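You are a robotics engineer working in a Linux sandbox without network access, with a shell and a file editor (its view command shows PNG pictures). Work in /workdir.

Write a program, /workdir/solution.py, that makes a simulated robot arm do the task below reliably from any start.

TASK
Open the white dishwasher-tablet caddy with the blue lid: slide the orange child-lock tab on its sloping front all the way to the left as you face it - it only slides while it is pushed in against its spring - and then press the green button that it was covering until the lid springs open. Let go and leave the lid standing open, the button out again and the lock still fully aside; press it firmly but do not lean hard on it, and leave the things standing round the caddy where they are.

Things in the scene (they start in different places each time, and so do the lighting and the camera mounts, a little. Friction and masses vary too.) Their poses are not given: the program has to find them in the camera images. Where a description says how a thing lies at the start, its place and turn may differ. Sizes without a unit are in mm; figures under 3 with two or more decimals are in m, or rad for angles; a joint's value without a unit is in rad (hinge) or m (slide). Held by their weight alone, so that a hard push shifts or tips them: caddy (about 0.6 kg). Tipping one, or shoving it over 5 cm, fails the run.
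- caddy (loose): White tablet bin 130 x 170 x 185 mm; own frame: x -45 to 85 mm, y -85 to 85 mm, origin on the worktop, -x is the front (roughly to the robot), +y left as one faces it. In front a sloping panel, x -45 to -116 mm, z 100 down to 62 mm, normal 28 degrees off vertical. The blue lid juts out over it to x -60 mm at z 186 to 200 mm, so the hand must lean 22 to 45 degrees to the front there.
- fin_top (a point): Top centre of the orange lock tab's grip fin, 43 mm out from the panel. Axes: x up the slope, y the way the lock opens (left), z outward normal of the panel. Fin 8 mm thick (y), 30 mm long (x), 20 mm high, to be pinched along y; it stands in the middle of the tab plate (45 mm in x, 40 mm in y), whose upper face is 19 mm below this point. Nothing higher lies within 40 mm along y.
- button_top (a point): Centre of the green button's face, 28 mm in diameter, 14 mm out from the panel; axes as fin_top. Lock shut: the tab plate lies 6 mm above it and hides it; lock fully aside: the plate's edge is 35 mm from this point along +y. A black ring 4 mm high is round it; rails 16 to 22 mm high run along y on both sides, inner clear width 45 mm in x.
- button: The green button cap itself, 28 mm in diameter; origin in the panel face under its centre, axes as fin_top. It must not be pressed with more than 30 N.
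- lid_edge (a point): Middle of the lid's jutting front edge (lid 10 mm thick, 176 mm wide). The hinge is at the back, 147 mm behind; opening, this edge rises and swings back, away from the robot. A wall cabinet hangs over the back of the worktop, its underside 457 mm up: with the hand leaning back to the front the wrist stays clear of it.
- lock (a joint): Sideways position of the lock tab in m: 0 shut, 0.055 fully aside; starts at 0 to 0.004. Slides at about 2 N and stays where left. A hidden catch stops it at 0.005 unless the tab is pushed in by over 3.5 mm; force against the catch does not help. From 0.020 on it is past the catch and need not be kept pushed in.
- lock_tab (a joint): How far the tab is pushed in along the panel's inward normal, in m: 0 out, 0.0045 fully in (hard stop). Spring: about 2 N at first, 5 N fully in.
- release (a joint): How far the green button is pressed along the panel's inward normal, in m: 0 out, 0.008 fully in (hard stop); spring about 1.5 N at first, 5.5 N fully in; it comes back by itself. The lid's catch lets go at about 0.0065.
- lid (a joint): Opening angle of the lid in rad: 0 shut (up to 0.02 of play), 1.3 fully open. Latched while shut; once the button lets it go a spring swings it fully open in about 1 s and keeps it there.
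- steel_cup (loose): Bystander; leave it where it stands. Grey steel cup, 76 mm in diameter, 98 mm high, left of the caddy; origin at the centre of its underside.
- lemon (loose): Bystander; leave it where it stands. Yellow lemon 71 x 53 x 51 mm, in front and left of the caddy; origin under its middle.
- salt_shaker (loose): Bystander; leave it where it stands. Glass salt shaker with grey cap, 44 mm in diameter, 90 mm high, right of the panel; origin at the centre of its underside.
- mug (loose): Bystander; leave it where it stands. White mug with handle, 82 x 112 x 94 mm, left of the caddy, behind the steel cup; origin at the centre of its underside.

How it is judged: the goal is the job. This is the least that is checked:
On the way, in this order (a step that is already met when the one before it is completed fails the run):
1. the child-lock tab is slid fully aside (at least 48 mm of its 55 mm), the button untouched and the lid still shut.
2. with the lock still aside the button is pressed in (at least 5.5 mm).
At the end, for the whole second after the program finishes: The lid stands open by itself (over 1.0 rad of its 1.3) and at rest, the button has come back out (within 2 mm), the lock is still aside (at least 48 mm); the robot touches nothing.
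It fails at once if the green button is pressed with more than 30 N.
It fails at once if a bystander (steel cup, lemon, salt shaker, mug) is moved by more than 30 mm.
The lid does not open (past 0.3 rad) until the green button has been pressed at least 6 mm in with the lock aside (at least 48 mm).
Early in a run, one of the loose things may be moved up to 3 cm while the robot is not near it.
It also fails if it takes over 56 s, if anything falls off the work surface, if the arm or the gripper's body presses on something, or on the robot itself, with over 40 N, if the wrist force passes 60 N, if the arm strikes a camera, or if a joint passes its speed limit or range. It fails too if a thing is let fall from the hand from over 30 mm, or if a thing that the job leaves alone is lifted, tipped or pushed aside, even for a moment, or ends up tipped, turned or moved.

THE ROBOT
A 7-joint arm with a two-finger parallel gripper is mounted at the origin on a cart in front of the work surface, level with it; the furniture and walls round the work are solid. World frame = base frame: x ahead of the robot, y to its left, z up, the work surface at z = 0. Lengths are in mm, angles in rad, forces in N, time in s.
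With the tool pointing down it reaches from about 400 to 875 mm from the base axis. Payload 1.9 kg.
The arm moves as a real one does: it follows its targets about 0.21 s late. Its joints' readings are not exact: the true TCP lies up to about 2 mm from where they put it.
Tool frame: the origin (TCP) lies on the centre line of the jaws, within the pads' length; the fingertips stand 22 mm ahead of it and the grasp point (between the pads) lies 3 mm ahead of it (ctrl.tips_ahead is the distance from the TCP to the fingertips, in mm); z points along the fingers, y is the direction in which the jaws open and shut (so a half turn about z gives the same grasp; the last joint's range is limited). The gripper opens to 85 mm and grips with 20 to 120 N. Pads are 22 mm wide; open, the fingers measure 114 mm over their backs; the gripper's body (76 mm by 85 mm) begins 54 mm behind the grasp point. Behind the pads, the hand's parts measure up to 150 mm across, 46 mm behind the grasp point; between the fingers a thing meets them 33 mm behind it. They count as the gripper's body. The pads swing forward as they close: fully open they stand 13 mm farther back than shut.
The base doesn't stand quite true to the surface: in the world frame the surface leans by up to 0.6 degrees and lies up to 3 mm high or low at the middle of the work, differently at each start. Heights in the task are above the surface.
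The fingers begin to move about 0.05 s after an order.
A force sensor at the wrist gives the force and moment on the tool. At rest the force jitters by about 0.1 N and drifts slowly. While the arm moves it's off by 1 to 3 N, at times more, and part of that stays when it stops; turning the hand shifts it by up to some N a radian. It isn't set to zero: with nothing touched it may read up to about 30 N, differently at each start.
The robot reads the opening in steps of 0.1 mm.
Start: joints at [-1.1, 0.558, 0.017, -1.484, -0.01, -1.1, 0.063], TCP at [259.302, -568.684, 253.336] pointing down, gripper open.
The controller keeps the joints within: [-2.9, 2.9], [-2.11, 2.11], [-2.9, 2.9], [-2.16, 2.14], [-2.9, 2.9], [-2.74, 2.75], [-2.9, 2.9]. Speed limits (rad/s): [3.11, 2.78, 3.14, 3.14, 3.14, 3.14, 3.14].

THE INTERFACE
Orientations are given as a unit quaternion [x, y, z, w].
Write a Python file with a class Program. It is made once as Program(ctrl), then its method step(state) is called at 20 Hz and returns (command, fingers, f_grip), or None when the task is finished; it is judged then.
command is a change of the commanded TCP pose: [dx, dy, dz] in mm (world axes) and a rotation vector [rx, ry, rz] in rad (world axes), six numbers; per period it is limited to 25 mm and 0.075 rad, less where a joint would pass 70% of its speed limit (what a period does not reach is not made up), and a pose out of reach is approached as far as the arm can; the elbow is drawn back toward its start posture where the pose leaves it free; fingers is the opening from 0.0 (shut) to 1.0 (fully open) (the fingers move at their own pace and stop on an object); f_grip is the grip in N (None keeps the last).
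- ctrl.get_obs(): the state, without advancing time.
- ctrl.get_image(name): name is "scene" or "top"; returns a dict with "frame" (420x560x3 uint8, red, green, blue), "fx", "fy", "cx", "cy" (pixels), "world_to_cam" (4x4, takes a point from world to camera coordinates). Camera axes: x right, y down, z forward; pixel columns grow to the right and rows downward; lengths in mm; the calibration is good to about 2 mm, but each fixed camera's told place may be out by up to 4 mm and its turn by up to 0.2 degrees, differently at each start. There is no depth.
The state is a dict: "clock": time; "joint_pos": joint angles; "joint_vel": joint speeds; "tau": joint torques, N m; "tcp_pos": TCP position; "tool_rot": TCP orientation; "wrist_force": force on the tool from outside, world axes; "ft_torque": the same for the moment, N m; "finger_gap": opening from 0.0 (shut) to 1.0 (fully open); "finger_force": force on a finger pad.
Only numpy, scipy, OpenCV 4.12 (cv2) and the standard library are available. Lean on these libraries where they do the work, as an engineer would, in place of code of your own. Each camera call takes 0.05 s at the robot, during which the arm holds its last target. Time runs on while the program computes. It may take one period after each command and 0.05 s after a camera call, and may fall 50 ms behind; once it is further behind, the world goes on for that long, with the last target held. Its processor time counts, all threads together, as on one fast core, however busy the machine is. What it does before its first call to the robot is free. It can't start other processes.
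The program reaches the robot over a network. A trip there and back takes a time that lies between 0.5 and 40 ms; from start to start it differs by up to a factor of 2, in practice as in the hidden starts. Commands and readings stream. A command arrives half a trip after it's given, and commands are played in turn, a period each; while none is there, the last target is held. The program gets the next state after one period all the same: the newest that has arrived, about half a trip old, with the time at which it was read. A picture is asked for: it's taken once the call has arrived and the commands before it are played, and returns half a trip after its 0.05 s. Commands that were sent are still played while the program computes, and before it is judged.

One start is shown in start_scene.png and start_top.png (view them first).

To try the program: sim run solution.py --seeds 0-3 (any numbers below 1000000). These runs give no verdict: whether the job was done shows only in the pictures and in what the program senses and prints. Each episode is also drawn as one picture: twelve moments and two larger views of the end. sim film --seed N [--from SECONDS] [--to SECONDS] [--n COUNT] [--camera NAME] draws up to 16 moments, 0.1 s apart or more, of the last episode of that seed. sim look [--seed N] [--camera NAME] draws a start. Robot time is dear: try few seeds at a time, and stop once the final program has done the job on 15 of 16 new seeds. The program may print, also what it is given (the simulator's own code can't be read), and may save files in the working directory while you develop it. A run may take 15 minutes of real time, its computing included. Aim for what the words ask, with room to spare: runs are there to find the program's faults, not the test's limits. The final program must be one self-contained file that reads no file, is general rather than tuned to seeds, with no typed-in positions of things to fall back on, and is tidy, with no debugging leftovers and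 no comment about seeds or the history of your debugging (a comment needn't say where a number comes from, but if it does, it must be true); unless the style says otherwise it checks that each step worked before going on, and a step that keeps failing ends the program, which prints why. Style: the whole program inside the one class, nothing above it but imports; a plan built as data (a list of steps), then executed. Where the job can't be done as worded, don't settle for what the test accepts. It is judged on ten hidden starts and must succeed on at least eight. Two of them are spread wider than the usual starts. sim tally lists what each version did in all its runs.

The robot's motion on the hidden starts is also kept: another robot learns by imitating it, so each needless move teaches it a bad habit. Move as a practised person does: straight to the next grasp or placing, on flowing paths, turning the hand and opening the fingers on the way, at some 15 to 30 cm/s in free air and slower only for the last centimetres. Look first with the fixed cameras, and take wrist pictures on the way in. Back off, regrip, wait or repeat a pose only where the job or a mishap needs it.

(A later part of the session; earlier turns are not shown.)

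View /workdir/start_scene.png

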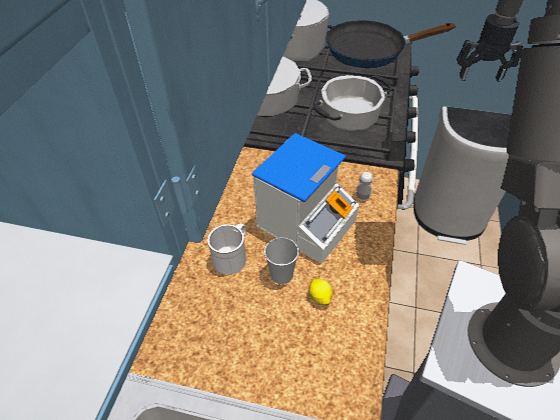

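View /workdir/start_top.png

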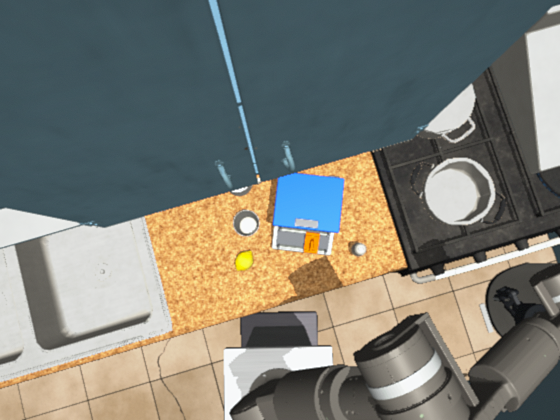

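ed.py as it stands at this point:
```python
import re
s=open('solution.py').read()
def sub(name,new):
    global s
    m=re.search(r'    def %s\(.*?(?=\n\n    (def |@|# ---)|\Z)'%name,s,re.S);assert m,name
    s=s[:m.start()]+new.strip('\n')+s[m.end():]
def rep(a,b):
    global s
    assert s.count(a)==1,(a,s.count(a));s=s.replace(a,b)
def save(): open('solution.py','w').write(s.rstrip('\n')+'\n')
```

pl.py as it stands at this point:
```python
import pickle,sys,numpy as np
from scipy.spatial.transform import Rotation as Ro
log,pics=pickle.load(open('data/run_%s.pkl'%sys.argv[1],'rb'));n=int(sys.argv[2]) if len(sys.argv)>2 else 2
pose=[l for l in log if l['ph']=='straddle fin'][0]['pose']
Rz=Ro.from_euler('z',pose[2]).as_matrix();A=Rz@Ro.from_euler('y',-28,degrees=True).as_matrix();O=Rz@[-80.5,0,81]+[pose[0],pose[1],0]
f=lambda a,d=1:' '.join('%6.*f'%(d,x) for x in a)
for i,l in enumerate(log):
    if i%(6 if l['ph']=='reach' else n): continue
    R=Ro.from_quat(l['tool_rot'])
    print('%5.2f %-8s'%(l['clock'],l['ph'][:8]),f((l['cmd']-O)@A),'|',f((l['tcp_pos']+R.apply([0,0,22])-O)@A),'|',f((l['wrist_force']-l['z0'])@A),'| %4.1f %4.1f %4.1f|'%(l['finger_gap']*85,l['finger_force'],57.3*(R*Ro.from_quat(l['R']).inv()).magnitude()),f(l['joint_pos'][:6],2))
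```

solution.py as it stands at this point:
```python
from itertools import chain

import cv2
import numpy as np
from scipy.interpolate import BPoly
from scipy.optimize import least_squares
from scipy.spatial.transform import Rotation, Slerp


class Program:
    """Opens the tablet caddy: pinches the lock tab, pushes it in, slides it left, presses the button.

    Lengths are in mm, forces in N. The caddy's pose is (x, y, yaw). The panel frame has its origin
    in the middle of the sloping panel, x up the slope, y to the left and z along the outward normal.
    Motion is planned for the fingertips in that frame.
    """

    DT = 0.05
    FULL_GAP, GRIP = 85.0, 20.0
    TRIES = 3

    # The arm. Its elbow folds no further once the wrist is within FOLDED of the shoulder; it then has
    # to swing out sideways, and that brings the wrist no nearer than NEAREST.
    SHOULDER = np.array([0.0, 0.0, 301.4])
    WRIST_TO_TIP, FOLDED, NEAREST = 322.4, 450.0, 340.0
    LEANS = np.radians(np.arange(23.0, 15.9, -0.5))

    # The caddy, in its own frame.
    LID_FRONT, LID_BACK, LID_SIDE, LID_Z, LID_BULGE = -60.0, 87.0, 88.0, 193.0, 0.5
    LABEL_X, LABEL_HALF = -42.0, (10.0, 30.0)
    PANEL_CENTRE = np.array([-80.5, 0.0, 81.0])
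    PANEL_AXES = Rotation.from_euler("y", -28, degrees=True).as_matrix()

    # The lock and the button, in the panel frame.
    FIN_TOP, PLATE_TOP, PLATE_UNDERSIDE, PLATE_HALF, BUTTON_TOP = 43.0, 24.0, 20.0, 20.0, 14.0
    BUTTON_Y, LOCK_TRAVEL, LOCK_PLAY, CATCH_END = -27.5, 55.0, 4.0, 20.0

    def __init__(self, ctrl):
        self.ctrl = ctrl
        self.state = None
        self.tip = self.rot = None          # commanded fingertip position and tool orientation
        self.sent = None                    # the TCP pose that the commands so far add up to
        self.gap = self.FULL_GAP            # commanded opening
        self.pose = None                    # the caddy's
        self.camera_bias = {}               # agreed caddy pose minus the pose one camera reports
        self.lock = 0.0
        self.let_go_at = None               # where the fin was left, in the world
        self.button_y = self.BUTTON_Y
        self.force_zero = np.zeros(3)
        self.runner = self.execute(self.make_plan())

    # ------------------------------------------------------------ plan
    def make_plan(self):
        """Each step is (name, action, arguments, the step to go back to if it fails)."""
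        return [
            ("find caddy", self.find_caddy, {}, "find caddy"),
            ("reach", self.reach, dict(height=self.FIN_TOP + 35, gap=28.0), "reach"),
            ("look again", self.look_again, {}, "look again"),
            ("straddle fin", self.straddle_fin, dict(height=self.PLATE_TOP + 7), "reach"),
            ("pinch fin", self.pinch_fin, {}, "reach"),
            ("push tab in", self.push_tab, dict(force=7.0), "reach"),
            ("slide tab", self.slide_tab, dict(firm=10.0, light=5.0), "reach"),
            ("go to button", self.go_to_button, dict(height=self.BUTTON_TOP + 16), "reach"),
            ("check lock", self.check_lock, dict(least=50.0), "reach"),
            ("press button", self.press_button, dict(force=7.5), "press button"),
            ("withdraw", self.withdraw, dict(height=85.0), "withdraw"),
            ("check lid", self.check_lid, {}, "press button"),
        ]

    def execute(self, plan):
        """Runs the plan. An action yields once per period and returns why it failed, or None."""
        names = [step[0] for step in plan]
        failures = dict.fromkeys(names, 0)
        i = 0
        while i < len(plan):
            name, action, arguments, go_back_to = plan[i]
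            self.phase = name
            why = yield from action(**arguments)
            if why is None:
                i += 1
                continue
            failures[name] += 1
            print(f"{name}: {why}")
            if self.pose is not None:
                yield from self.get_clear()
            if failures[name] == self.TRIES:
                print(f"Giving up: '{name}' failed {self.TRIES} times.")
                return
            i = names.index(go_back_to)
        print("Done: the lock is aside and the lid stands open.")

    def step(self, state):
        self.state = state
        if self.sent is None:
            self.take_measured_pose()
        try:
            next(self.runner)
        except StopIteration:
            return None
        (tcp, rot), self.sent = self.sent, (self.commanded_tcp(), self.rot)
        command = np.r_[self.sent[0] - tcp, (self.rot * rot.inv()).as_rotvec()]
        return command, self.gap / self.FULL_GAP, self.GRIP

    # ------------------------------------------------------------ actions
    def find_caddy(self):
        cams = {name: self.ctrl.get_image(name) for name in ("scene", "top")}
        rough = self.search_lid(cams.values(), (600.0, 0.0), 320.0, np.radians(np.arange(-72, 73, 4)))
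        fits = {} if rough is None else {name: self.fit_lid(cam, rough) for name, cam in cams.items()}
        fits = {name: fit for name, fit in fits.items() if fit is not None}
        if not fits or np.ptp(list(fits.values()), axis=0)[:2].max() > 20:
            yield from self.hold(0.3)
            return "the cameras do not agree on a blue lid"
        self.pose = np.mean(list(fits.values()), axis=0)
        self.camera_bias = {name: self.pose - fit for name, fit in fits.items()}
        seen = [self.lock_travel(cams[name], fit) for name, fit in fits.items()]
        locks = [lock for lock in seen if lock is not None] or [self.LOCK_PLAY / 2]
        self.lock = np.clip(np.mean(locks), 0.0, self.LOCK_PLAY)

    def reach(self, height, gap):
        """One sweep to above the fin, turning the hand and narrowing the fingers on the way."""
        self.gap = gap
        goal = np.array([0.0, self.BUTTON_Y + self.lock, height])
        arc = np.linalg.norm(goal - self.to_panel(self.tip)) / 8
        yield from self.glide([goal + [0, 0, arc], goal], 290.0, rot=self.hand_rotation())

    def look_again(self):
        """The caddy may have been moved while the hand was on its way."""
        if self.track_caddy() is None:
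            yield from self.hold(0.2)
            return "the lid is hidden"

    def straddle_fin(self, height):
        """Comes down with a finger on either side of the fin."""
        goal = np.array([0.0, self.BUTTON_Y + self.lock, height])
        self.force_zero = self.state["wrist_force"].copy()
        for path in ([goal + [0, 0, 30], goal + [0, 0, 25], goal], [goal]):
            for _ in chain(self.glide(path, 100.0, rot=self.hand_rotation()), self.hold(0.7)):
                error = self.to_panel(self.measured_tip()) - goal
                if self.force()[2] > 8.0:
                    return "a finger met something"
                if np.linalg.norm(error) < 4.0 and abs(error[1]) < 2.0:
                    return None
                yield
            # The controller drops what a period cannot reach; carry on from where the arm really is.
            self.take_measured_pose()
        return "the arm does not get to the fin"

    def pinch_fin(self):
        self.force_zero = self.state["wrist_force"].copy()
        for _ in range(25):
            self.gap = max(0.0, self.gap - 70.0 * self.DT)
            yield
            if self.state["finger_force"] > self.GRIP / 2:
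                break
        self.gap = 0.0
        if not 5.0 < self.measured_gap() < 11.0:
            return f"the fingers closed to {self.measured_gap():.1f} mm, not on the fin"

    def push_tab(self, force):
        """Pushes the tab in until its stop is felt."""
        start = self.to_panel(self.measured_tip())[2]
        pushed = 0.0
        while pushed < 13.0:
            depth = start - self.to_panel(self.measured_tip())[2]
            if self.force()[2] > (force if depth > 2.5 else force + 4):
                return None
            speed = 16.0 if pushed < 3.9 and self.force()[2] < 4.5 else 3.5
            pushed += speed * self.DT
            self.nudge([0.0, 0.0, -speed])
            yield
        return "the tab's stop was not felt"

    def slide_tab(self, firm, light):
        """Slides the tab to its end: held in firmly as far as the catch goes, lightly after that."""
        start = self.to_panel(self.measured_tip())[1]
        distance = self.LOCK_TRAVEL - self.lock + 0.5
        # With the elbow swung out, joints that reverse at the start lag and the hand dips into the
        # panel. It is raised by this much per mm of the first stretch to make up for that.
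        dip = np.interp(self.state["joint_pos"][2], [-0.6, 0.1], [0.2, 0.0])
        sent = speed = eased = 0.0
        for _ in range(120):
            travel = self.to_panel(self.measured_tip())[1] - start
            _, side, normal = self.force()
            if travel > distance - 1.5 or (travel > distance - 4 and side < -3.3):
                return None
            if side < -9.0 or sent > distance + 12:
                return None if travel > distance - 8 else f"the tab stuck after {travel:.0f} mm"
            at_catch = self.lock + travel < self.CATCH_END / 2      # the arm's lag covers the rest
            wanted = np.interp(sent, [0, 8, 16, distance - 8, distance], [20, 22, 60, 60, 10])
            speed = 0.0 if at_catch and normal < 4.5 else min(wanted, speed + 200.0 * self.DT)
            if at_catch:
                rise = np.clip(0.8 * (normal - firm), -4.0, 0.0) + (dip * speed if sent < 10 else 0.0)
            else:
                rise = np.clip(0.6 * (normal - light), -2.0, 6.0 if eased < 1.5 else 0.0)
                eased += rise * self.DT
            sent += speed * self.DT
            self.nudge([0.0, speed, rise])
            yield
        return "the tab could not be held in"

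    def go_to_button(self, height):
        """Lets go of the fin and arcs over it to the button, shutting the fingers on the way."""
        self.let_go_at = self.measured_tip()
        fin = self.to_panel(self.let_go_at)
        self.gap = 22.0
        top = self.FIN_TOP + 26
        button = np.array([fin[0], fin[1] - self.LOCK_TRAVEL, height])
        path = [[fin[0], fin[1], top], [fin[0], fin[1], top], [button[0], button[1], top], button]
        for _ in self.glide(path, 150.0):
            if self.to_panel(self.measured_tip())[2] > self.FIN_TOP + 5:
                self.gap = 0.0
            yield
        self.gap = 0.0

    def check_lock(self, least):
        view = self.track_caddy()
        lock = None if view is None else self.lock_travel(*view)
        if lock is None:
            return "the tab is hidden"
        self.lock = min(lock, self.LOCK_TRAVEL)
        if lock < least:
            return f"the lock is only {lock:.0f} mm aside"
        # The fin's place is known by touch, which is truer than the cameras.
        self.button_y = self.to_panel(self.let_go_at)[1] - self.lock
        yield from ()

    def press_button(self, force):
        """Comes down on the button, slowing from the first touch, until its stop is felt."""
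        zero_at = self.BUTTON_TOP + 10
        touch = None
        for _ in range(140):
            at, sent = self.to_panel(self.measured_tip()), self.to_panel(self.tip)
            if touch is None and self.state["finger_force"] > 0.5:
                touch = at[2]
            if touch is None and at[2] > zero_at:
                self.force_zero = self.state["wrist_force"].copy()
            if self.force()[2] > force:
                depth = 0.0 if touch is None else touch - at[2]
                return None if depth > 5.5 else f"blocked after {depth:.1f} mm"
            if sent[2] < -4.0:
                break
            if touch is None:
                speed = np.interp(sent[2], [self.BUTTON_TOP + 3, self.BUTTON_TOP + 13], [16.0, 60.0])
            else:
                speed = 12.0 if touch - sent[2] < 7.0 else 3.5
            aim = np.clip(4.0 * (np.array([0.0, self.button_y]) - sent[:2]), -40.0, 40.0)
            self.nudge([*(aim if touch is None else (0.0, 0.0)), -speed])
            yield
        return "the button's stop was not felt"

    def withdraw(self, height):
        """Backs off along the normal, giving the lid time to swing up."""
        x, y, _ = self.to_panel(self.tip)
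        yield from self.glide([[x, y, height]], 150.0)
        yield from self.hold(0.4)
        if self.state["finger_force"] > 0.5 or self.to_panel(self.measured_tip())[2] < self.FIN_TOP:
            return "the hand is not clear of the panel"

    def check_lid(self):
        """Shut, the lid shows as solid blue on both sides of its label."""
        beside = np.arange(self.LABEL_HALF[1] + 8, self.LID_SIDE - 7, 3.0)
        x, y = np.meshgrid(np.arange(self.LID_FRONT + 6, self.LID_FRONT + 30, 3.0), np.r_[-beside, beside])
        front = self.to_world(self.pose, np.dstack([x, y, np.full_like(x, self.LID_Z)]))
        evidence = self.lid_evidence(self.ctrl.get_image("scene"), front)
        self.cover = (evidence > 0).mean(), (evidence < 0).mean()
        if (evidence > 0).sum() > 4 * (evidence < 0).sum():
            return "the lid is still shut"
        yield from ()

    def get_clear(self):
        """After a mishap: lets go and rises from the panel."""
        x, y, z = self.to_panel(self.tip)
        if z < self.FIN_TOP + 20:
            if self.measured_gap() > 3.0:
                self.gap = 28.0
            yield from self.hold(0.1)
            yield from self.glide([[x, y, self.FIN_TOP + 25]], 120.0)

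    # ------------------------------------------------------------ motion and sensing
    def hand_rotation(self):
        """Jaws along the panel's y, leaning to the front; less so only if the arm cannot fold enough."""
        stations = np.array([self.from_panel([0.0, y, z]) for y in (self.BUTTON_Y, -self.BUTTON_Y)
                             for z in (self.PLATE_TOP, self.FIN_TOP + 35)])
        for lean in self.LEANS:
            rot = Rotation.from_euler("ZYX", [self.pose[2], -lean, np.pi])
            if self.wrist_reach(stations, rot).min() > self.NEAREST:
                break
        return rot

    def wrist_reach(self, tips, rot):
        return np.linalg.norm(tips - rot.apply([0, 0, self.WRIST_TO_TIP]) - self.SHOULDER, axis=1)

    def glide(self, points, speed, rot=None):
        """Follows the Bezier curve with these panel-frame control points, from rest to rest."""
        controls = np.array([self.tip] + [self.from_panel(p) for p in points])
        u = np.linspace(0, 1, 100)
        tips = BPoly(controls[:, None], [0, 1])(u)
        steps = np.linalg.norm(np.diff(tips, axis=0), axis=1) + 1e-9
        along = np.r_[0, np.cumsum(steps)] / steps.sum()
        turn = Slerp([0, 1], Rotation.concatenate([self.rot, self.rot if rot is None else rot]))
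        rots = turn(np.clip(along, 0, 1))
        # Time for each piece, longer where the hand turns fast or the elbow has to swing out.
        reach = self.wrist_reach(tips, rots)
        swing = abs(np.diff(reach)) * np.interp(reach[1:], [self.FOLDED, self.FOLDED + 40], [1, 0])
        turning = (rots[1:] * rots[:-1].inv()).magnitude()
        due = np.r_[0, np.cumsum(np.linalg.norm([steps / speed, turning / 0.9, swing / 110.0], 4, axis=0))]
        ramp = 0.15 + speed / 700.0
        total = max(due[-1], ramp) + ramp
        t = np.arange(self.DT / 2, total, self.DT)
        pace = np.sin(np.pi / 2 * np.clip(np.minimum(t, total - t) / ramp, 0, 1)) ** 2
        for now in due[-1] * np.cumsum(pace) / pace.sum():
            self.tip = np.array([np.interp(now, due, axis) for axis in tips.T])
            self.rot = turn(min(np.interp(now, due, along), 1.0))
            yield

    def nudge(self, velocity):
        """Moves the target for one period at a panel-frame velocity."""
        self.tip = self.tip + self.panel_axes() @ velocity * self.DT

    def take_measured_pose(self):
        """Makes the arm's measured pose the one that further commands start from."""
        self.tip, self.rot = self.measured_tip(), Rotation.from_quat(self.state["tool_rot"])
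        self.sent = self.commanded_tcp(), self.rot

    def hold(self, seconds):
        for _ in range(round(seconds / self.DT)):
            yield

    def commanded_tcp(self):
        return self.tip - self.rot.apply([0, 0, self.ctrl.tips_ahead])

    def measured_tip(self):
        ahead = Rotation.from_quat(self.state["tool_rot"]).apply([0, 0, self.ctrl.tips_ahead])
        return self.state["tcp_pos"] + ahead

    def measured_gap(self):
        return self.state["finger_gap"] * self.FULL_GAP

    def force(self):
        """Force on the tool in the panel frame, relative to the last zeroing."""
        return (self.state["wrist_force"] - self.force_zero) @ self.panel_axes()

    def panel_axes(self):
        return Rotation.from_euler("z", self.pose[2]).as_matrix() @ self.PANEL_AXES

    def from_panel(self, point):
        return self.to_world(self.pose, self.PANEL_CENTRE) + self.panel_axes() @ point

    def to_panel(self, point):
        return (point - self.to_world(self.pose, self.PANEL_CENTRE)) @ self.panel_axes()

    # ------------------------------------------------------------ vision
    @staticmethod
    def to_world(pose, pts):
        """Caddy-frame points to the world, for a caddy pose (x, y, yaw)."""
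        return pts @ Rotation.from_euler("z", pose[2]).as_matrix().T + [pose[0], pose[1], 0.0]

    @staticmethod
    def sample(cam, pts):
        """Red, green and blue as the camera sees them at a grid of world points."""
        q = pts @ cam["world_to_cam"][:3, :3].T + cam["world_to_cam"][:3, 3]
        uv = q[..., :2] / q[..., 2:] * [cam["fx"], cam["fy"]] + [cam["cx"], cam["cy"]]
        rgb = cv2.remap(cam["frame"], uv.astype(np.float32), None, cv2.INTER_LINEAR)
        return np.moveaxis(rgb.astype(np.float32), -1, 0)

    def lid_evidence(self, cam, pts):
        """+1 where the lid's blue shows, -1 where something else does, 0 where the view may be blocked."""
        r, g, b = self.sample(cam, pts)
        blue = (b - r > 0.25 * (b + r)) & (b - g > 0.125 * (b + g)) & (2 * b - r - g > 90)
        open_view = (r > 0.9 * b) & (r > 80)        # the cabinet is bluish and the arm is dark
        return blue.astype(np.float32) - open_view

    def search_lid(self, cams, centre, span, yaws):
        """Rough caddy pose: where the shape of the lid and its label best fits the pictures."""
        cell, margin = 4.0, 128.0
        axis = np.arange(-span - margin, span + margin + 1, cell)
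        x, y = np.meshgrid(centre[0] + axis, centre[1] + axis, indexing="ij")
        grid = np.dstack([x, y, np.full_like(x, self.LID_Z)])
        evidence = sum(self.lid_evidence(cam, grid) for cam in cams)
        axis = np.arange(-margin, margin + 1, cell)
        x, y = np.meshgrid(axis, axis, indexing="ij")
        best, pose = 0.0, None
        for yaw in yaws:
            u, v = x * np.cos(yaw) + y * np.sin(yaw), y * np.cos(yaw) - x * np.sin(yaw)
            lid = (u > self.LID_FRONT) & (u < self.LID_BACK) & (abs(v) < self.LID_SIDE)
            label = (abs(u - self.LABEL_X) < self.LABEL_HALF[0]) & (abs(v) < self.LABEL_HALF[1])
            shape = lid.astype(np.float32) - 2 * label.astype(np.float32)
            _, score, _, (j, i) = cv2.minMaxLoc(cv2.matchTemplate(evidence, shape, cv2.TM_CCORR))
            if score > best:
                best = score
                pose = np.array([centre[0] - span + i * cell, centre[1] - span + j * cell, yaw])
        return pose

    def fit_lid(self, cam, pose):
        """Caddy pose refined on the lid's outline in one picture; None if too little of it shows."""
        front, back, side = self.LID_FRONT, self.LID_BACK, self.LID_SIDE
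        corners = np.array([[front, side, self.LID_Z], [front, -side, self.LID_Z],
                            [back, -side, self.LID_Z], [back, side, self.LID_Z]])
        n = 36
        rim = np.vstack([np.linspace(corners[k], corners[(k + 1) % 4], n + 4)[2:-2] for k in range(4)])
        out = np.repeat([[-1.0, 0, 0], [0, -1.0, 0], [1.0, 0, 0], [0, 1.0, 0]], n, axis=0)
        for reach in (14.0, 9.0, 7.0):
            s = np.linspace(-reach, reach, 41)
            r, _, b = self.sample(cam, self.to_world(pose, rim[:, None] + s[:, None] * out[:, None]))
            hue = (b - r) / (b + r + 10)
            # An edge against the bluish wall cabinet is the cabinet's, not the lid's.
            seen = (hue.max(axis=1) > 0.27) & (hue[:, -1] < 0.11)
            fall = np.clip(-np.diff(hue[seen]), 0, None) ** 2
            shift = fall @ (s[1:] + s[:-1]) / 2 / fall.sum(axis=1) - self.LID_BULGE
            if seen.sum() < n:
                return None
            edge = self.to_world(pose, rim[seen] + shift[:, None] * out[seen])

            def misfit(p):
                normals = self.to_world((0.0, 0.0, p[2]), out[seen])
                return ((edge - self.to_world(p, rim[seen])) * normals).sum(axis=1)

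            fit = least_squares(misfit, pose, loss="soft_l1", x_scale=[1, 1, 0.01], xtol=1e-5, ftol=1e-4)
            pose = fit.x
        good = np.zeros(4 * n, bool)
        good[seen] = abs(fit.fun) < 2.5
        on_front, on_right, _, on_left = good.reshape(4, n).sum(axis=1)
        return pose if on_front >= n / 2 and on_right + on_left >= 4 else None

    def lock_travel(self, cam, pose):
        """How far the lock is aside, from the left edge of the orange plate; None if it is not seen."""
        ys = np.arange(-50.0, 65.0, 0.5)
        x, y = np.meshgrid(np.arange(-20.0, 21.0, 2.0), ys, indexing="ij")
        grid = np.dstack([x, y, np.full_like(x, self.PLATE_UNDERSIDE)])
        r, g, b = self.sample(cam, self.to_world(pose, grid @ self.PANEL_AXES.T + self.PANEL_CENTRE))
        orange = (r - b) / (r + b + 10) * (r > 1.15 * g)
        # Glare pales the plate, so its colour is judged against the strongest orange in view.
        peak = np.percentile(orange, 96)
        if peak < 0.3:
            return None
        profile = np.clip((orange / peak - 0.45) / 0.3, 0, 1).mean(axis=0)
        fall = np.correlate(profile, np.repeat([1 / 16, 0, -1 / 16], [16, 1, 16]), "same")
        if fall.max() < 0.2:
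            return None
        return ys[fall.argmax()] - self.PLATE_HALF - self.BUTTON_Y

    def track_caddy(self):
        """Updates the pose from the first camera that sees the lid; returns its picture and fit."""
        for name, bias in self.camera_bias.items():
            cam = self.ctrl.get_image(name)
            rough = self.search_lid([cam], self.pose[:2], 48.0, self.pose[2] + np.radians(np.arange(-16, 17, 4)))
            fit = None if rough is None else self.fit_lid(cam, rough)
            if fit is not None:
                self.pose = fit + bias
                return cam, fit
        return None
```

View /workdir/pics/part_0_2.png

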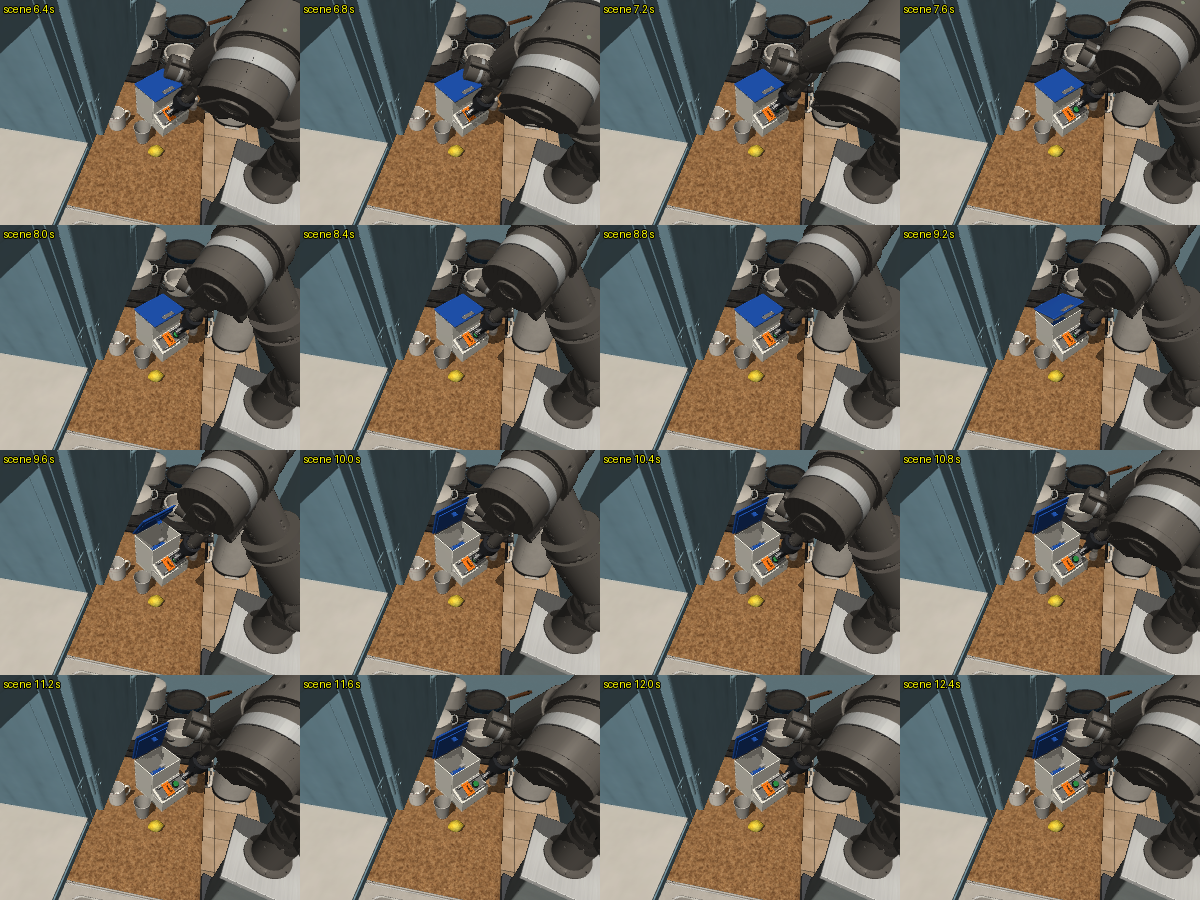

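```bash
cd /workdir; cat > e4.py <<'E'
from ed import *
rep("from itertools import chain\n","from inspect import isgenerator\nfrom itertools import chain\n")
rep('''            self.phase = name
            why = yield from action(**arguments)
''','''            why = action(**arguments)
            if isgenerator(why):
                why = yield from why
''')
rep('"""Runs the plan. An action yields once per period and returns why it failed, or None."""','"""Runs the plan. An action returns why it failed, or None; while moving it yields each period."""')
rep("gap=28.0), \"reach\"),","gap=self.STRADDLE_GAP), \"reach\"),")
rep("                self.gap = 28.0\n","                self.gap = self.STRADDLE_GAP\n")
rep("FULL_GAP, GRIP = 85.0, 20.0","FULL_GAP, STRADDLE_GAP, GRIP = 85.0, 32.0, 20.0")
rep("dict(least=50.0)","dict(least=51.0)")
rep("dict(height=85.0)","dict(height=self.FIN_TOP + 32)")
rep("self.hold(0.4)","self.hold(0.3)")
rep("self.gap - 70.0 * self.DT","self.gap - 80.0 * self.DT")
sub('look_again','''
    def look_again(self):
        """The caddy may have been moved on the way, and after a mishap the tab may be part way."""
        lock = self.track_caddy()
        if lock is not None and max(lock, self.lock) > 2 * self.LOCK_PLAY:
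            self.lock = lock
''')
sub('check_lock','''
    def check_lock(self, least):
        """Goes by the cameras, or by the hand's own travel if the arm hides the tab."""
        lock = self.track_caddy()
        if lock is not None:
            self.lock = lock
        if self.lock < least:
            return f"the lock is only {self.lock:.0f} mm aside"
        # The fin's place is known by touch, which is truer than the cameras.
        self.button_y = self.to_panel(self.let_go_at)[1] - self.lock
''')
sub('track_caddy','''
    def track_caddy(self):
        """Updates the pose from the first camera that sees the lid; returns the lock's travel if seen."""
        yaws = self.pose[2] + np.radians(np.arange(-16, 17, 4))
        for name, bias in self.camera_bias.items():
            cam = self.ctrl.get_image(name)
            rough = self.search_lid([cam], self.pose[:2], 48.0, yaws)
            fit = None if rough is None else self.fit_lid(cam, rough)
            if fit is not None:
                self.pose = fit + bias
                return self.lock_travel(cam, fit)
        print("The lid is hidden; keeping the caddy's last known pose.")
        return None
''')
rep("return ys[fall.argmax()] - self.PLATE_HALF - self.BUTTON_Y","return np.clip(ys[fall.argmax()] - self.PLATE_HALF - self.BUTTON_Y, 0.0, self.LOCK_TRAVEL)")
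rep("np.clip(np.mean(locks), 0.0, self.LOCK_PLAY)","min(np.mean(locks), self.LOCK_PLAY)")
sub('slide_tab','''
    def slide_tab(self, firm, light):
        """Slides the tab to its end: held in firmly as far as the catch goes, lightly after that."""
        shut_y = self.to_panel(self.measured_tip())[1] - self.lock
        distance = self.LOCK_TRAVEL - self.lock + 0.5
        # With the elbow swung out, joints that reverse at the start lag and the hand dips into the
        # panel. It is raised by this much per mm of the first stretch to make up for that.
        dip = np.interp(self.state["joint_pos"][2], [-0.6, 0.1], [0.2, 0.0])
        sent = speed = eased = 0.0
        for _ in range(120):
            self.lock = self.to_panel(self.measured_tip())[1] - shut_y
            left = self.LOCK_TRAVEL - self.lock
            _, side, normal = self.force()
            if left < 1.0 or (left < 3.5 and side < -3.3):
                return None
            if side < -9.0 or sent > distance + 14:
                return None if left < 8.0 else f"the tab stuck {left:.0f} mm short"
            at_catch = self.lock < self.CATCH_END / 2       # the arm's lag covers the other half
            wanted = min(np.interp(sent, [0, 8, 16], [20, 22, 60]),
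                         np.interp(distance - sent, [0, 8], [12, 60]))
            speed = 0.0 if at_catch and normal < 4.5 else min(wanted, speed + 200.0 * self.DT)
            if at_catch:
                rise = np.clip(0.8 * (normal - firm), -4.0, 0.0) + (dip * speed if sent < 10 else 0.0)
            else:
                rise = np.clip(0.6 * (normal - light), -2.0, 6.0 if eased < 1.5 else 0.0)
                eased += rise * self.DT
            sent += speed * self.DT
            self.nudge([0.0, speed, rise])
            yield
        return "the tab could not be held in"
''')
sub('press_button','''
    def press_button(self, force):
        """Comes down on the button, slowing from the first touch, until its stop is felt."""
        touch = None
        while True:
            height, sent = self.to_panel(self.measured_tip())[2], self.to_panel(self.tip)
            if touch is None and self.state["finger_force"] > 0.5:
                touch = height
            if touch is None and height > self.BUTTON_TOP + 10:
                self.force_zero = self.state["wrist_force"].copy()
            depth = 0.0 if touch is None else touch - height
            if self.force()[2] > force or depth > self.BUTTON_STROKE + 4:
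                return None if depth > self.BUTTON_STROKE - 2.5 else f"blocked after {depth:.1f} mm"
            if sent[2] < (0.0 if touch is None else touch - 2 * self.BUTTON_STROKE):
                return "the button was not felt going in"
            if touch is None:
                aim = np.clip(4.0 * ([0.0, self.button_y] - sent[:2]), -40.0, 40.0)
                self.nudge([*aim, -np.interp(sent[2] - self.BUTTON_TOP, [3, 13], [16.0, 60.0])])
            else:
                self.nudge([0.0, 0.0, -12.0 if touch - sent[2] < self.BUTTON_STROKE - 1 else -3.5])
            yield
''')
rep('''    FIN_TOP, PLATE_TOP, PLATE_UNDERSIDE, PLATE_HALF, BUTTON_TOP = 43.0, 24.0, 20.0, 20.0, 14.0
    BUTTON_Y, LOCK_TRAVEL, LOCK_PLAY, CATCH_END = -27.5, 55.0, 4.0, 20.0
''','''    FIN_TOP, PLATE_TOP, PLATE_UNDERSIDE, PLATE_HALF = 43.0, 24.0, 20.0, 20.0
    LOCK_TRAVEL, LOCK_PLAY, CATCH_END = 55.0, 4.0, 20.0
    BUTTON_Y, BUTTON_TOP, BUTTON_STROKE = -27.5, 14.0, 8.0
''')
sub('check_lid','''
    def check_lid(self):
        """Shut, the lid shows as solid blue on both sides of its label."""
        beside = np.arange(self.LABEL_HALF[1] + 8, self.LID_SIDE - 7, 3.0)
        x, y = np.meshgrid(self.LID_FRONT + np.arange(6.0, 30.0, 3.0), np.r_[-beside, beside])
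        front = self.to_world(self.pose, np.dstack([x, y, np.full_like(x, self.LID_Z)]))
        for name in ("scene", "top"):
            evidence = self.lid_evidence(self.ctrl.get_image(name), front)
            if (evidence < 0).mean() > 0.25:
                return None
        return "the lid is not seen to be open"
''')
rep('''            yield from self.hold(0.3)
            return "the cameras do not agree''','''            yield from self.hold(0.3)
            return "the cameras do not agree''')
rep("        self.lock = 0.0\n","        self.lock = 0.0                     # how far the lock is aside\n")
rep("    LID_FRONT, LID_BACK, LID_SIDE, LID_Z, LID_BULGE = -60.0, 87.0, 88.0, 193.0, 0.5\n","    LID_FRONT, LID_BACK, LID_SIDE, LID_Z = -60.0, 87.0, 88.0, 193.0\n    LID_BULGE = 0.5                         # how much the rounded rim adds to the lid's outline\n")
rep('''        rough = self.search_lid(cams.values(), (600.0, 0.0), 320.0, np.radians(np.arange(-72, 73, 4)))
''','''        rough = self.search_lid(cams.values(), *self.WORKSPACE, np.radians(np.arange(-72, 73, 4)))
''')
rep("    LEANS =","    WORKSPACE = (600.0, 0.0), 320.0         # centre and half width of the area searched\n    LEANS =")
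save()
E
python3 e4.py; cat > wrap.txt <<'E'


_P=Program
class Program(_P):
    def __init__(s,ctrl):
        s.log=[];s.pics=[];s.phase=''
        class C:
            tips_ahead=ctrl.tips_ahead
            def get_image(_,n):
                c=ctrl.get_image(n);s.pics.append((n,s.phase,c));return c
        super().__init__(C())
    def make_plan(s):
        def w(n,a):
            def f(**k): s.phase=n;return a(**k)
            return f
        return [(n,w(n,a),k,b) for n,a,k,b in super().make_plan()]
    def track_caddy(s):
        p=s.pose.copy();r=super().track_caddy();s.note=getattr(s,'note','')+' [%s lock %s]'%(((s.pose-p)*[1,1,57.3]).round(1),r);return r
    def step(s,st):
        r=super().step(st)
        s.log.append(dict(st,cmd=s.tip.copy(),R=s.rot.as_quat(),f=s.gap,ph=s.phase,pose=s.pose,z0=s.force_zero,lock=s.lock))
        if r is None:
            import pickle
            k='%d_%d'%tuple(s.log[0]['pose'][:2]);print(k,round(s.pose[2]*57.3),'lean %.1f'%np.degrees(np.arccos(-s.rot.apply([0,0,1])[2])),s.note)
            F=lambda *ph:np.array([(l['wrist_force']-l['z0'])@s.panel_axes() for l in s.log if l['ph'] in ph]+[[0,0,0]])
            g=[l['finger_gap']*85 for l in s.log if l['ph'] in('pinch fin','push tab in') and l['finger_force']>.2]+[0]
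            print('first-touch gap %.0f; straddle %.1f tab %.0f side %.1f transfer %.1f button %.0f; pics %d'%(g[0],abs(F('straddle fin')).max(),F('slide tab')[:,2].max(),F('slide tab')[:,1].min(),max([l['finger_force'] for l in s.log if l['ph']=='go to button'][4:]+[0]),np.linalg.norm(F('press button','withdraw'),axis=1).max(),len(s.pics)))
            pickle.dump((s.log,s.pics),open('/workdir/data/run_%s.pkl'%k,'wb'))
        return r
E
cat solution.py wrap.txt > dev.py; sim run dev.py --seeds 300-305 | grep -v -e drawn -e printed | sed 's/(forces.*limit)//'
```

```text
seed 300: ran (11.92 s)
  peaks : {'wrist_N': 41.27, 'joint_speed': 0.5}
    Done: the lock is aside and the lid stands open.
    555_-29 -14 lean 23.0  [[ 0. -0.  0.] lock 4.0] [[-1.8  0.7 -0.3] lock 53.0]
    first-touch gap 8; straddle 1.1 tab 40 side -2.0 transfer 0.0 button 16; pics 5
seed 301: ran (12.07 s)
  peaks : {'wrist_N': 41.76, 'joint_speed': 0.22}
    Done: the lock is aside and the lid stands open.
    617_16 21 lean 23.0  [[-0. -0.  0.] lock 1.5] [[4.5 5.3 0.4] lock 51.5]
    first-touch gap 7; straddle 0.9 tab 43 side -2.3 transfer 0.0 button 11; pics 5
seed 302: ran (11.72 s)
  peaks : {'wrist_N': 30.97, 'joint_speed': 0.17}
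    Done: the lock is aside and the lid stands open.
    646_-54 11 lean 23.0  [[-0.  0. -0.] lock 3.0] [[4.5 4.  0.4] lock 53.0]
    first-touch gap 8; straddle 1.2 tab 32 side -2.0 transfer 0.0 button 15; pics 5
seed 303: ran (12.1 s)
  peaks : {'wrist_N': 22.04, 'joint_speed': 0.46}
    Done: the lock is aside and the lid stands open.
    599_-46 -12 lean 23.0  [[-0.   0.  -0.1] lock 1.0] [[ 3.3 -0.5  0.8] lock 55.0]
    first-touch gap 7; straddle 1.7 tab 23 side -2.0 transfer 0.0 button 13; pics 5
seed 304: ran (11.92 s)
  peaks : {'wrist_N': 23.35, 'joint_speed': 0.41}
    Done: the lock is aside and the lid stands open.
    547_-67 -1 lean 22.5  [[-0.  0.  0.] lock 0.0] [[4.9 1.8 0.3] lock 54.0]
    first-touch gap 8; straddle 1.0 tab 24 side -2.4 transfer 0.0 button 12; pics 5
seed 305: ran (11.87 s)
  peaks : {'wrist_N': 35.38, 'joint_speed': 0.47}
    Done: the lock is aside and the lid stands open.
    567_65 8 lean 23.0  [[ 0.  0. -0.] lock 1.5] [[-2.2  2.2 -0.4] lock 55.0]
    first-touch gap 16; straddle 1.2 tab 35 side -2.1 transfer 0.0 button 16; pics 5
6 run
```

```bash
cd /workdir; for k in 555_-29 617_16 646_-54; do python3 pl.py $k 2 | grep -E "push|slide|go to" | head -29; echo; done
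```

```text
 4.36 push tab    0.0  -24.0   30.2 |   -0.0  -24.4   32.1 |   -0.1    0.0    1.8 |  7.1 23.8  0.1|   0.52   0.60  -0.68  -2.15   1.25  -0.28
 4.46 push tab    0.0  -24.0   28.6 |   -0.1  -24.4   31.9 |    0.7   -0.4    2.1 |  7.1 23.8  0.1|   0.52   0.60  -0.68  -2.15   1.25  -0.28
 4.56 push tab    0.0  -24.0   27.0 |   -0.0  -24.4   31.3 |    0.6    0.3    2.3 |  7.1 23.9  0.1|   0.52   0.60  -0.68  -2.15   1.25  -0.28
 4.66 push tab    0.0  -24.0   26.6 |   -0.1  -24.4   30.1 |    2.1    0.9    3.3 |  7.1 24.0  0.1|   0.51   0.60  -0.67  -2.15   1.26  -0.27
 4.76 push tab    0.0  -24.0   26.3 |   -0.2  -24.5   28.8 |    4.3    1.7    4.0 |  7.1 24.1  0.1|   0.51   0.60  -0.66  -2.15   1.26  -0.27
 4.86 push tab    0.0  -24.0   25.9 |   -0.2  -24.6   28.1 |    4.5    1.7    4.7 |  7.1 24.2  0.1|   0.50   0.60  -0.66  -2.15   1.26  -0.27
 4.96 slide ta    0.0  -23.5   25.9 |   -0.2  -24.7   27.5 |    4.4    1.6    9.6 |  7.1 24.8  0.1|   0.50   0.60  -0.66  -2.15   1.27  -0.27
 5.06 slide ta    0.0  -21.5   26.3 |   -0.2  -24.7   27.3 |    3.6    1.6   21.7 |  7.1 26.3  0.1|   0.50   0.60  -0.66  -2.15   1.27  -0.27
 5.16 slide ta    0.0  -19.4   26.7 |   -0.2  -24.7   27.3 |    3.5    1.5   23.2 |  7.1 26.4  0.1|   0.50   0.60  -0.66  -2.15   1.27  -0.27
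 5.26 slide ta    0.0  -17.3   27.1 |   -0.5  -24.6   27.0 |    8.0   -1.9   35.7 |  7.1 28.1  0.3|   0.50   0.60  -0.66  -2.15   1.27  -0.27
 5.36 slide ta    0.0  -15.1   27.5 |   -0.8  -22.8   27.0 |   15.9   -1.6   37.9 |  7.1 28.4  0.4|   0.51   0.60  -0.66  -2.15   1.27  -0.27
 5.46 slide ta    0.0  -12.2   27.8 |   -0.7  -21.2   27.2 |   14.2   -1.7   24.3 |  7.1 26.7  0.7|   0.52   0.60  -0.66  -2.15   1.27  -0.27
 5.56 slide ta    0.0   -7.6   27.8 |   -0.7  -19.1   27.3 |   13.1   -1.6   19.5 |  7.1 26.2  0.9|   0.53   0.61  -0.67  -2.15   1.27  -0.27
 5.66 slide ta    0.0   -1.7   28.4 |   -0.6  -16.7   27.4 |   12.0   -1.7   14.7 |  7.1 25.5  0.9|   0.54   0.61  -0.67  -2.15   1.26  -0.27
 5.76 slide ta    0.0    4.3   28.8 |   -0.6  -13.2   27.5 |   11.9   -1.5    9.7 |  7.1 25.0  0.9|   0.56   0.62  -0.68  -2.15   1.26  -0.27
 5.86 slide ta    0.0   10.3   29.0 |   -0.8   -8.1   27.8 |   10.7   -1.8    8.5 |  7.1 24.8  0.9|   0.58   0.62  -0.69  -2.14   1.25  -0.27
 5.96 slide ta    0.0   16.3   29.2 |   -1.1   -2.5   28.0 |    9.9   -1.5    7.7 |  7.1 24.6  0.9|   0.60   0.63  -0.70  -2.14   1.25  -0.28
 6.06 slide ta    0.0   22.3   29.3 |   -1.3    3.4   28.2 |    9.0   -2.0    6.4 |  7.1 24.5  0.9|   0.63   0.64  -0.71  -2.13   1.24  -0.28
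 6.16 slide ta    0.0   26.2   29.3 |   -1.5    9.3   28.3 |    8.6   -1.3    6.0 |  7.1 24.4  0.9|   0.65   0.65  -0.72  -2.13   1.23  -0.28
 6.26 slide ta    0.0   28.2   29.3 |   -1.5   14.9   28.4 |    8.5   -1.6    6.4 |  7.1 24.4  0.8|   0.67   0.66  -0.73  -2.12   1.23  -0.29
 6.36 slide ta    0.0   29.4   29.3 |   -1.5   19.4   28.4 |    8.8   -1.4    6.5 |  7.1 24.5  0.8|   0.69   0.66  -0.74  -2.12   1.22  -0.29
 6.46 slide ta    0.0   30.6   29.3 |   -1.5   22.4   28.4 |    8.5   -1.6    5.5 |  7.1 24.4  0.8|   0.70   0.67  -0.75  -2.12   1.22  -0.30
 6.56 slide ta    0.0   31.8   29.3 |   -1.5   24.4   28.4 |    8.4   -1.4    6.2 |  7.1 24.4  0.8|   0.71   0.67  -0.75  -2.11   1.22  -0.30
 6.66 go to bu   -0.0   32.3   29.4 |   -1.6   26.0   28.5 |    7.8   -1.6    5.8 |  7.1 24.4  0.8|   0.71   0.67  -0.75  -2.11   1.22  -0.30
 6.76 go to bu   -0.1   31.9   32.1 |   -2.8   28.0   28.5 |    0.7    0.9   -0.1 | 13.0  0.0  0.7|   0.72   0.68  -0.76  -2.11   1.22  -0.30
 6.86 go to bu   -0.4   30.4   40.5 |   -4.0   29.3   29.0 |    0.0    0.3   -0.3 | 22.0  0.0  0.6|   0.72   0.68  -0.76  -2.11   1.21  -0.31
 6.96 go to bu   -1.0   26.7   53.6 |   -2.3   29.7   31.7 |    0.7    0.2   -0.7 | 22.0  0.0  0.4|   0.74   0.68  -0.77  -2.11   1.20  -0.32
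 7.06 go to bu   -1.4   15.9   63.2 |   -1.9   28.8   37.5 |   -0.5    0.3   -1.1 | 22.0  0.0  0.3|   0.76   0.68  -0.80  -2.11   1.18  -0.33
 7.16 go to bu   -1.5    1.2   63.2 |    1.1   27.1   46.7 |    0.2    0.6   -1.0 | 22.0  0.0  0.3|   0.78   0.67  -0.83  -2.11   1.17  -0.35

 4.36 push tab   -0.0  -26.5   29.4 |    0.5  -26.7   32.1 |    1.4    0.5    2.5 |  7.1 23.3  0.1|  -0.27   0.45   0.17  -2.13   0.48  -0.24
 4.46 push tab    0.0  -26.5   27.8 |    0.5  -26.8   31.8 |    2.4    0.8    2.8 |  7.1 23.4  0.1|  -0.27   0.45   0.17  -2.13   0.48  -0.24
 4.56 push tab    0.0  -26.5   26.8 |    0.6  -27.2   30.9 |    0.8    0.4    3.5 |  7.1 23.4  0.1|  -0.27   0.45   0.17  -2.12   0.48  -0.24
 4.66 push tab    0.0  -26.5   26.5 |    0.7  -27.0   29.4 |   -0.0   -1.1    4.2 |  7.1 23.5  0.1|  -0.27   0.46   0.17  -2.12   0.48  -0.23
 4.76 push tab    0.0  -26.5   26.1 |    0.6  -27.0   28.3 |    1.0   -1.4    5.0 |  7.1 23.6  0.1|  -0.27   0.46   0.17  -2.12   0.48  -0.23
 4.86 slide ta    0.0  -26.0   25.9 |    0.6  -27.0   27.7 |    0.8   -1.1    8.6 |  7.1 24.0  0.1|  -0.27   0.46   0.17  -2.12   0.48  -0.23
 4.96 slide ta    0.0  -24.0   25.9 |    0.8  -27.1   27.4 |    2.1    0.0   13.2 |  7.1 24.6  0.1|  -0.27   0.46   0.17  -2.12   0.48  -0.23
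 5.06 slide ta    0.0  -21.9   25.9 |    1.3  -26.9   27.2 |    1.5   -1.8   11.3 |  7.1 24.4  0.2|  -0.27   0.46   0.17  -2.12   0.48  -0.23
 5.16 slide ta    0.0  -19.8   25.8 |    2.3  -25.1   26.7 |    0.7   -2.1    7.9 |  7.1 24.0  0.3|  -0.26   0.46   0.17  -2.12   0.49  -0.23
 5.26 slide ta    0.0  -17.6   25.5 |    3.7  -22.3   26.1 |    0.2   -2.0    4.9 |  7.1 23.7  0.4|  -0.26   0.46   0.17  -2.12   0.49  -0.22
 5.36 slide ta    0.0  -14.7   25.1 |    5.2  -19.4   25.4 |    1.0   -1.4    5.1 |  7.1 23.7  0.5|  -0.25   0.46   0.17  -2.12   0.50  -0.22
 5.46 slide ta    0.0  -10.1   24.7 |    5.5  -18.5   25.4 |    0.3   -1.5    5.3 |  7.1 23.7  0.5|  -0.24   0.46   0.17  -2.12   0.50  -0.22
 5.56 slide ta    0.0   -4.2   24.5 |    5.7  -17.2   25.3 |    1.8   -1.7    5.0 |  7.1 23.7  0.5|  -0.23   0.46   0.16  -2.12   0.51  -0.22
 5.66 slide ta    0.0    1.8   24.7 |    5.5  -13.5   24.9 |    5.6   -1.9   11.6 |  7.1 24.4  0.5|  -0.22   0.46   0.15  -2.13   0.52  -0.21
 5.76 slide ta    0.0    7.8   25.3 |    5.3   -8.8   24.5 |    7.5   -2.3   30.2 |  7.1 26.7  0.5|  -0.20   0.46   0.14  -2.13   0.53  -0.21
 5.86 slide ta    0.0   13.8   25.9 |    5.2   -4.0   24.3 |    9.9   -2.0   43.2 |  7.1 28.2  0.5|  -0.18   0.46   0.13  -2.13   0.55  -0.21
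 5.96 slide ta    0.0   19.8   26.2 |    5.2    1.8   24.5 |    9.3   -1.9   33.9 |  7.1 27.1  0.5|  -0.16   0.46   0.11  -2.13   0.57  -0.21
 6.06 slide ta    0.0   25.0   26.2 |    5.2    8.2   24.7 |    9.7   -2.2   26.5 |  7.1 26.2  0.5|  -0.14   0.46   0.10  -2.13   0.59  -0.21
 6.16 slide ta    0.0   27.5   26.2 |    5.2   14.4   24.8 |    9.8   -1.5   23.5 |  7.1 25.9  0.5|  -0.11   0.46   0.08  -2.14   0.61  -0.21
 6.26 slide ta    0.0   28.9   26.2 |    5.2   19.7   24.9 |    9.9   -1.5   22.4 |  7.1 25.8  0.4|  -0.09   0.46   0.07  -2.14   0.63  -0.21
 6.36 slide ta    0.0   30.1   26.2 |    5.1   23.4   24.9 |    9.9   -1.5   22.3 |  7.1 25.8  0.4|  -0.08   0.46   0.06  -2.14   0.64  -0.21
 6.46 slide ta    0.0   31.3   26.2 |    5.1   25.8   24.9 |    9.5   -1.4   22.5 |  7.1 25.8  0.4|  -0.07   0.46   0.05  -2.14   0.65  -0.21
 6.56 go to bu    0.1   31.2   27.0 |    5.1   27.6   25.0 |    9.4   -1.6   21.0 |  7.1 25.7  0.4|  -0.06   0.46   0.05  -2.14   0.66  -0.21
 6.66 go to bu    0.8   30.6   32.5 |    3.3   29.9   24.8 |   -0.2   -0.2   -0.1 | 20.3  0.0  0.3|  -0.05   0.46   0.04  -2.14   0.66  -0.21
 6.76 go to bu    2.1   29.0   43.8 |    1.9   30.2   25.7 |   -0.2   -0.6   -0.0 | 22.0  0.0  0.2|  -0.05   0.46   0.04  -2.14   0.66  -0.21
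 6.86 go to bu    3.8   24.0   57.5 |    1.1   30.7   30.4 |    0.0   -0.3   -0.4 | 22.0  0.0  0.2|  -0.04   0.45   0.03  -2.14   0.66  -0.22
 6.96 go to bu    4.8   11.3   63.8 |    1.4   29.6   39.9 |   -0.4    0.4   -0.2 | 22.0  0.0  0.3|  -0.03   0.43   0.01  -2.14   0.65  -0.24
 7.06 go to bu    5.0   -2.8   61.8 |    0.3   26.1   51.5 |   -0.6   -0.7    0.3 | 22.0  0.0  0.2|  -0.03   0.41  -0.01  -2.14   0.63  -0.27
 7.16 go to bu    5.1  -15.5   55.3 |    1.8   20.0   58.9 |   -0.0    1.7    0.9 | 16.1  0.0  0.3|  -0.04   0.40  -0.02  -2.14   0.62  -0.30

 4.16 push tab   -0.0  -25.7   29.4 |    0.8  -26.1   32.1 |    0.1    1.1    2.3 |  7.3 24.1  0.2|  -0.35   0.47   0.19  -2.09   0.29  -0.21
 4.26 push tab   -0.0  -25.7   27.8 |    0.8  -26.1   31.7 |    0.2    1.0    2.7 |  7.3 24.1  0.1|  -0.35   0.48   0.19  -2.09   0.30  -0.21
 4.36 push tab   -0.0  -25.7   26.8 |    0.7  -26.1   30.8 |    1.2    0.7    3.4 |  7.3 24.2  0.1|  -0.35   0.48   0.19  -2.09   0.30  -0.21
 4.46 push tab   -0.0  -25.7   26.5 |    0.7  -26.1   29.4 |    1.6    0.8    4.3 |  7.3 24.3  0.1|  -0.35   0.48   0.19  -2.09   0.30  -0.21
 4.56 push tab    0.0  -25.7   26.1 |    0.7  -26.1   28.3 |    2.0    0.8    5.3 |  7.3 24.4  0.1|  -0.35   0.48   0.19  -2.09   0.31  -0.21
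 4.66 slide ta    0.0  -25.3   26.0 |    0.7  -26.1   27.7 |    2.3    1.6   12.2 |  7.3 25.3  0.1|  -0.35   0.48   0.19  -2.09   0.31  -0.21
 4.76 slide ta    0.0  -23.2   26.0 |    0.7  -26.4   27.6 |    2.2    1.5   18.1 |  7.3 26.1  0.1|  -0.34   0.49   0.18  -2.09   0.31  -0.21
 4.86 slide ta    0.0  -21.2   25.9 |    0.8  -26.4   27.6 |    1.3   -0.8   19.3 |  7.3 26.2  0.2|  -0.34   0.49   0.18  -2.09   0.31  -0.21
 4.96 slide ta    0.0  -19.0   25.9 |    1.1  -25.7   27.5 |    1.2   -1.7   14.7 |  7.3 25.7  0.2|  -0.34   0.49   0.18  -2.09   0.32  -0.21
 5.06 slide ta    0.0  -16.8   25.9 |    1.6  -24.2   27.3 |    0.8   -1.5   12.8 |  7.3 25.4  0.3|  -0.33   0.49   0.18  -2.09   0.32  -0.21
 5.16 slide ta    0.0  -13.9   25.9 |    2.2  -22.3   27.0 |    0.2   -1.5    9.7 |  7.3 25.0  0.3|  -0.33   0.49   0.17  -2.09   0.32  -0.20
 5.26 slide ta    0.0   -9.4   25.7 |    2.9  -20.2   26.7 |   -0.1   -1.6    6.2 |  7.3 24.5  0.3|  -0.32   0.49   0.17  -2.09   0.33  -0.20
 5.36 slide ta    0.0   -3.4   25.5 |    3.9  -17.7   26.4 |   -0.3   -1.7    5.1 |  7.3 24.4  0.4|  -0.31   0.49   0.16  -2.09   0.33  -0.20
 5.46 slide ta    0.0    2.6   25.5 |    5.4  -14.0   25.9 |    1.1   -1.7    4.7 |  7.3 24.4  0.5|  -0.30   0.49   0.16  -2.09   0.33  -0.20
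 5.56 slide ta    0.0    8.6   25.8 |    5.1   -8.5   25.2 |    5.7   -2.0   16.5 |  7.3 25.9  0.5|  -0.28   0.49   0.15  -2.09   0.34  -0.19
 5.66 slide ta    0.0   14.6   26.4 |    5.1   -3.3   24.9 |    7.4   -1.8   32.1 |  7.3 27.9  0.5|  -0.26   0.49   0.14  -2.10   0.34  -0.19
 5.76 slide ta   -0.0   20.6   27.0 |    5.1    2.4   25.1 |    7.1   -1.9   23.7 |  7.3 26.9  0.5|  -0.24   0.48   0.14  -2.10   0.35  -0.18
 5.86 slide ta   -0.0   25.4   27.0 |    5.0    8.8   25.3 |    7.0   -1.7   16.4 |  7.3 26.0  0.5|  -0.22   0.48   0.13  -2.10   0.36  -0.18
 5.96 slide ta   -0.0   27.7   27.0 |    5.0   15.0   25.4 |    6.9   -1.5   10.8 |  7.3 25.2  0.5|  -0.21   0.48   0.12  -2.11   0.36  -0.18
 6.06 slide ta   -0.0   29.0   27.0 |    5.0   20.3   25.4 |    6.9   -1.6    9.1 |  7.3 25.0  0.5|  -0.19   0.48   0.11  -2.11   0.37  -0.17
 6.16 slide ta   -0.0   30.2   27.0 |    5.0   23.9   25.5 |    7.1   -1.8    7.9 |  7.3 24.9  0.5|  -0.18   0.48   0.10  -2.11   0.37  -0.17
 6.26 go to bu    0.0   30.8   27.1 |    5.0   26.2   25.5 |    6.9   -1.7    7.6 |  7.3 24.9  0.5|  -0.17   0.48   0.10  -2.11   0.37  -0.17
 6.36 go to bu    0.3   30.5   29.8 |    4.1   28.1   25.4 |    0.2   -0.4   -0.1 | 13.0  0.0  0.4|  -0.16   0.48   0.10  -2.11   0.37  -0.17
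 6.46 go to bu    1.3   29.5   38.3 |    2.0   29.5   25.7 |   -0.1   -0.1   -0.1 | 22.0  0.0  0.2|  -0.16   0.48   0.10  -2.12   0.38  -0.17
 6.56 go to bu    2.9   26.6   51.6 |    1.5   29.7   28.7 |    0.2   -0.3   -0.5 | 22.0  0.0  0.1|  -0.16   0.47   0.09  -2.12   0.38  -0.17
 6.66 go to bu    4.3   17.1   62.5 |    1.6   29.2   35.9 |    0.3    0.3   -0.1 | 22.0  0.0  0.1|  -0.16   0.46   0.09  -2.12   0.38  -0.19
 6.76 go to bu    4.8    2.6   63.4 |    3.3   28.6   46.5 |   -0.2    1.0    0.5 | 22.0  0.0  0.3|  -0.16   0.43   0.08  -2.12   0.38  -0.22
 6.86 go to bu    5.0  -11.1   58.5 |    2.8   23.2   56.5 |    1.0    1.2    1.1 | 22.0  0.0  0.2|  -0.17   0.41   0.08  -2.12   0.37  -0.24
 6.96 go to bu    5.0  -22.4   49.1 |   -0.4    9.1   61.8 |    0.3   -0.0    0.7 |  8.8  0.0  0.4|  -0.21   0.41   0.08  -2.12   0.37  -0.26
```

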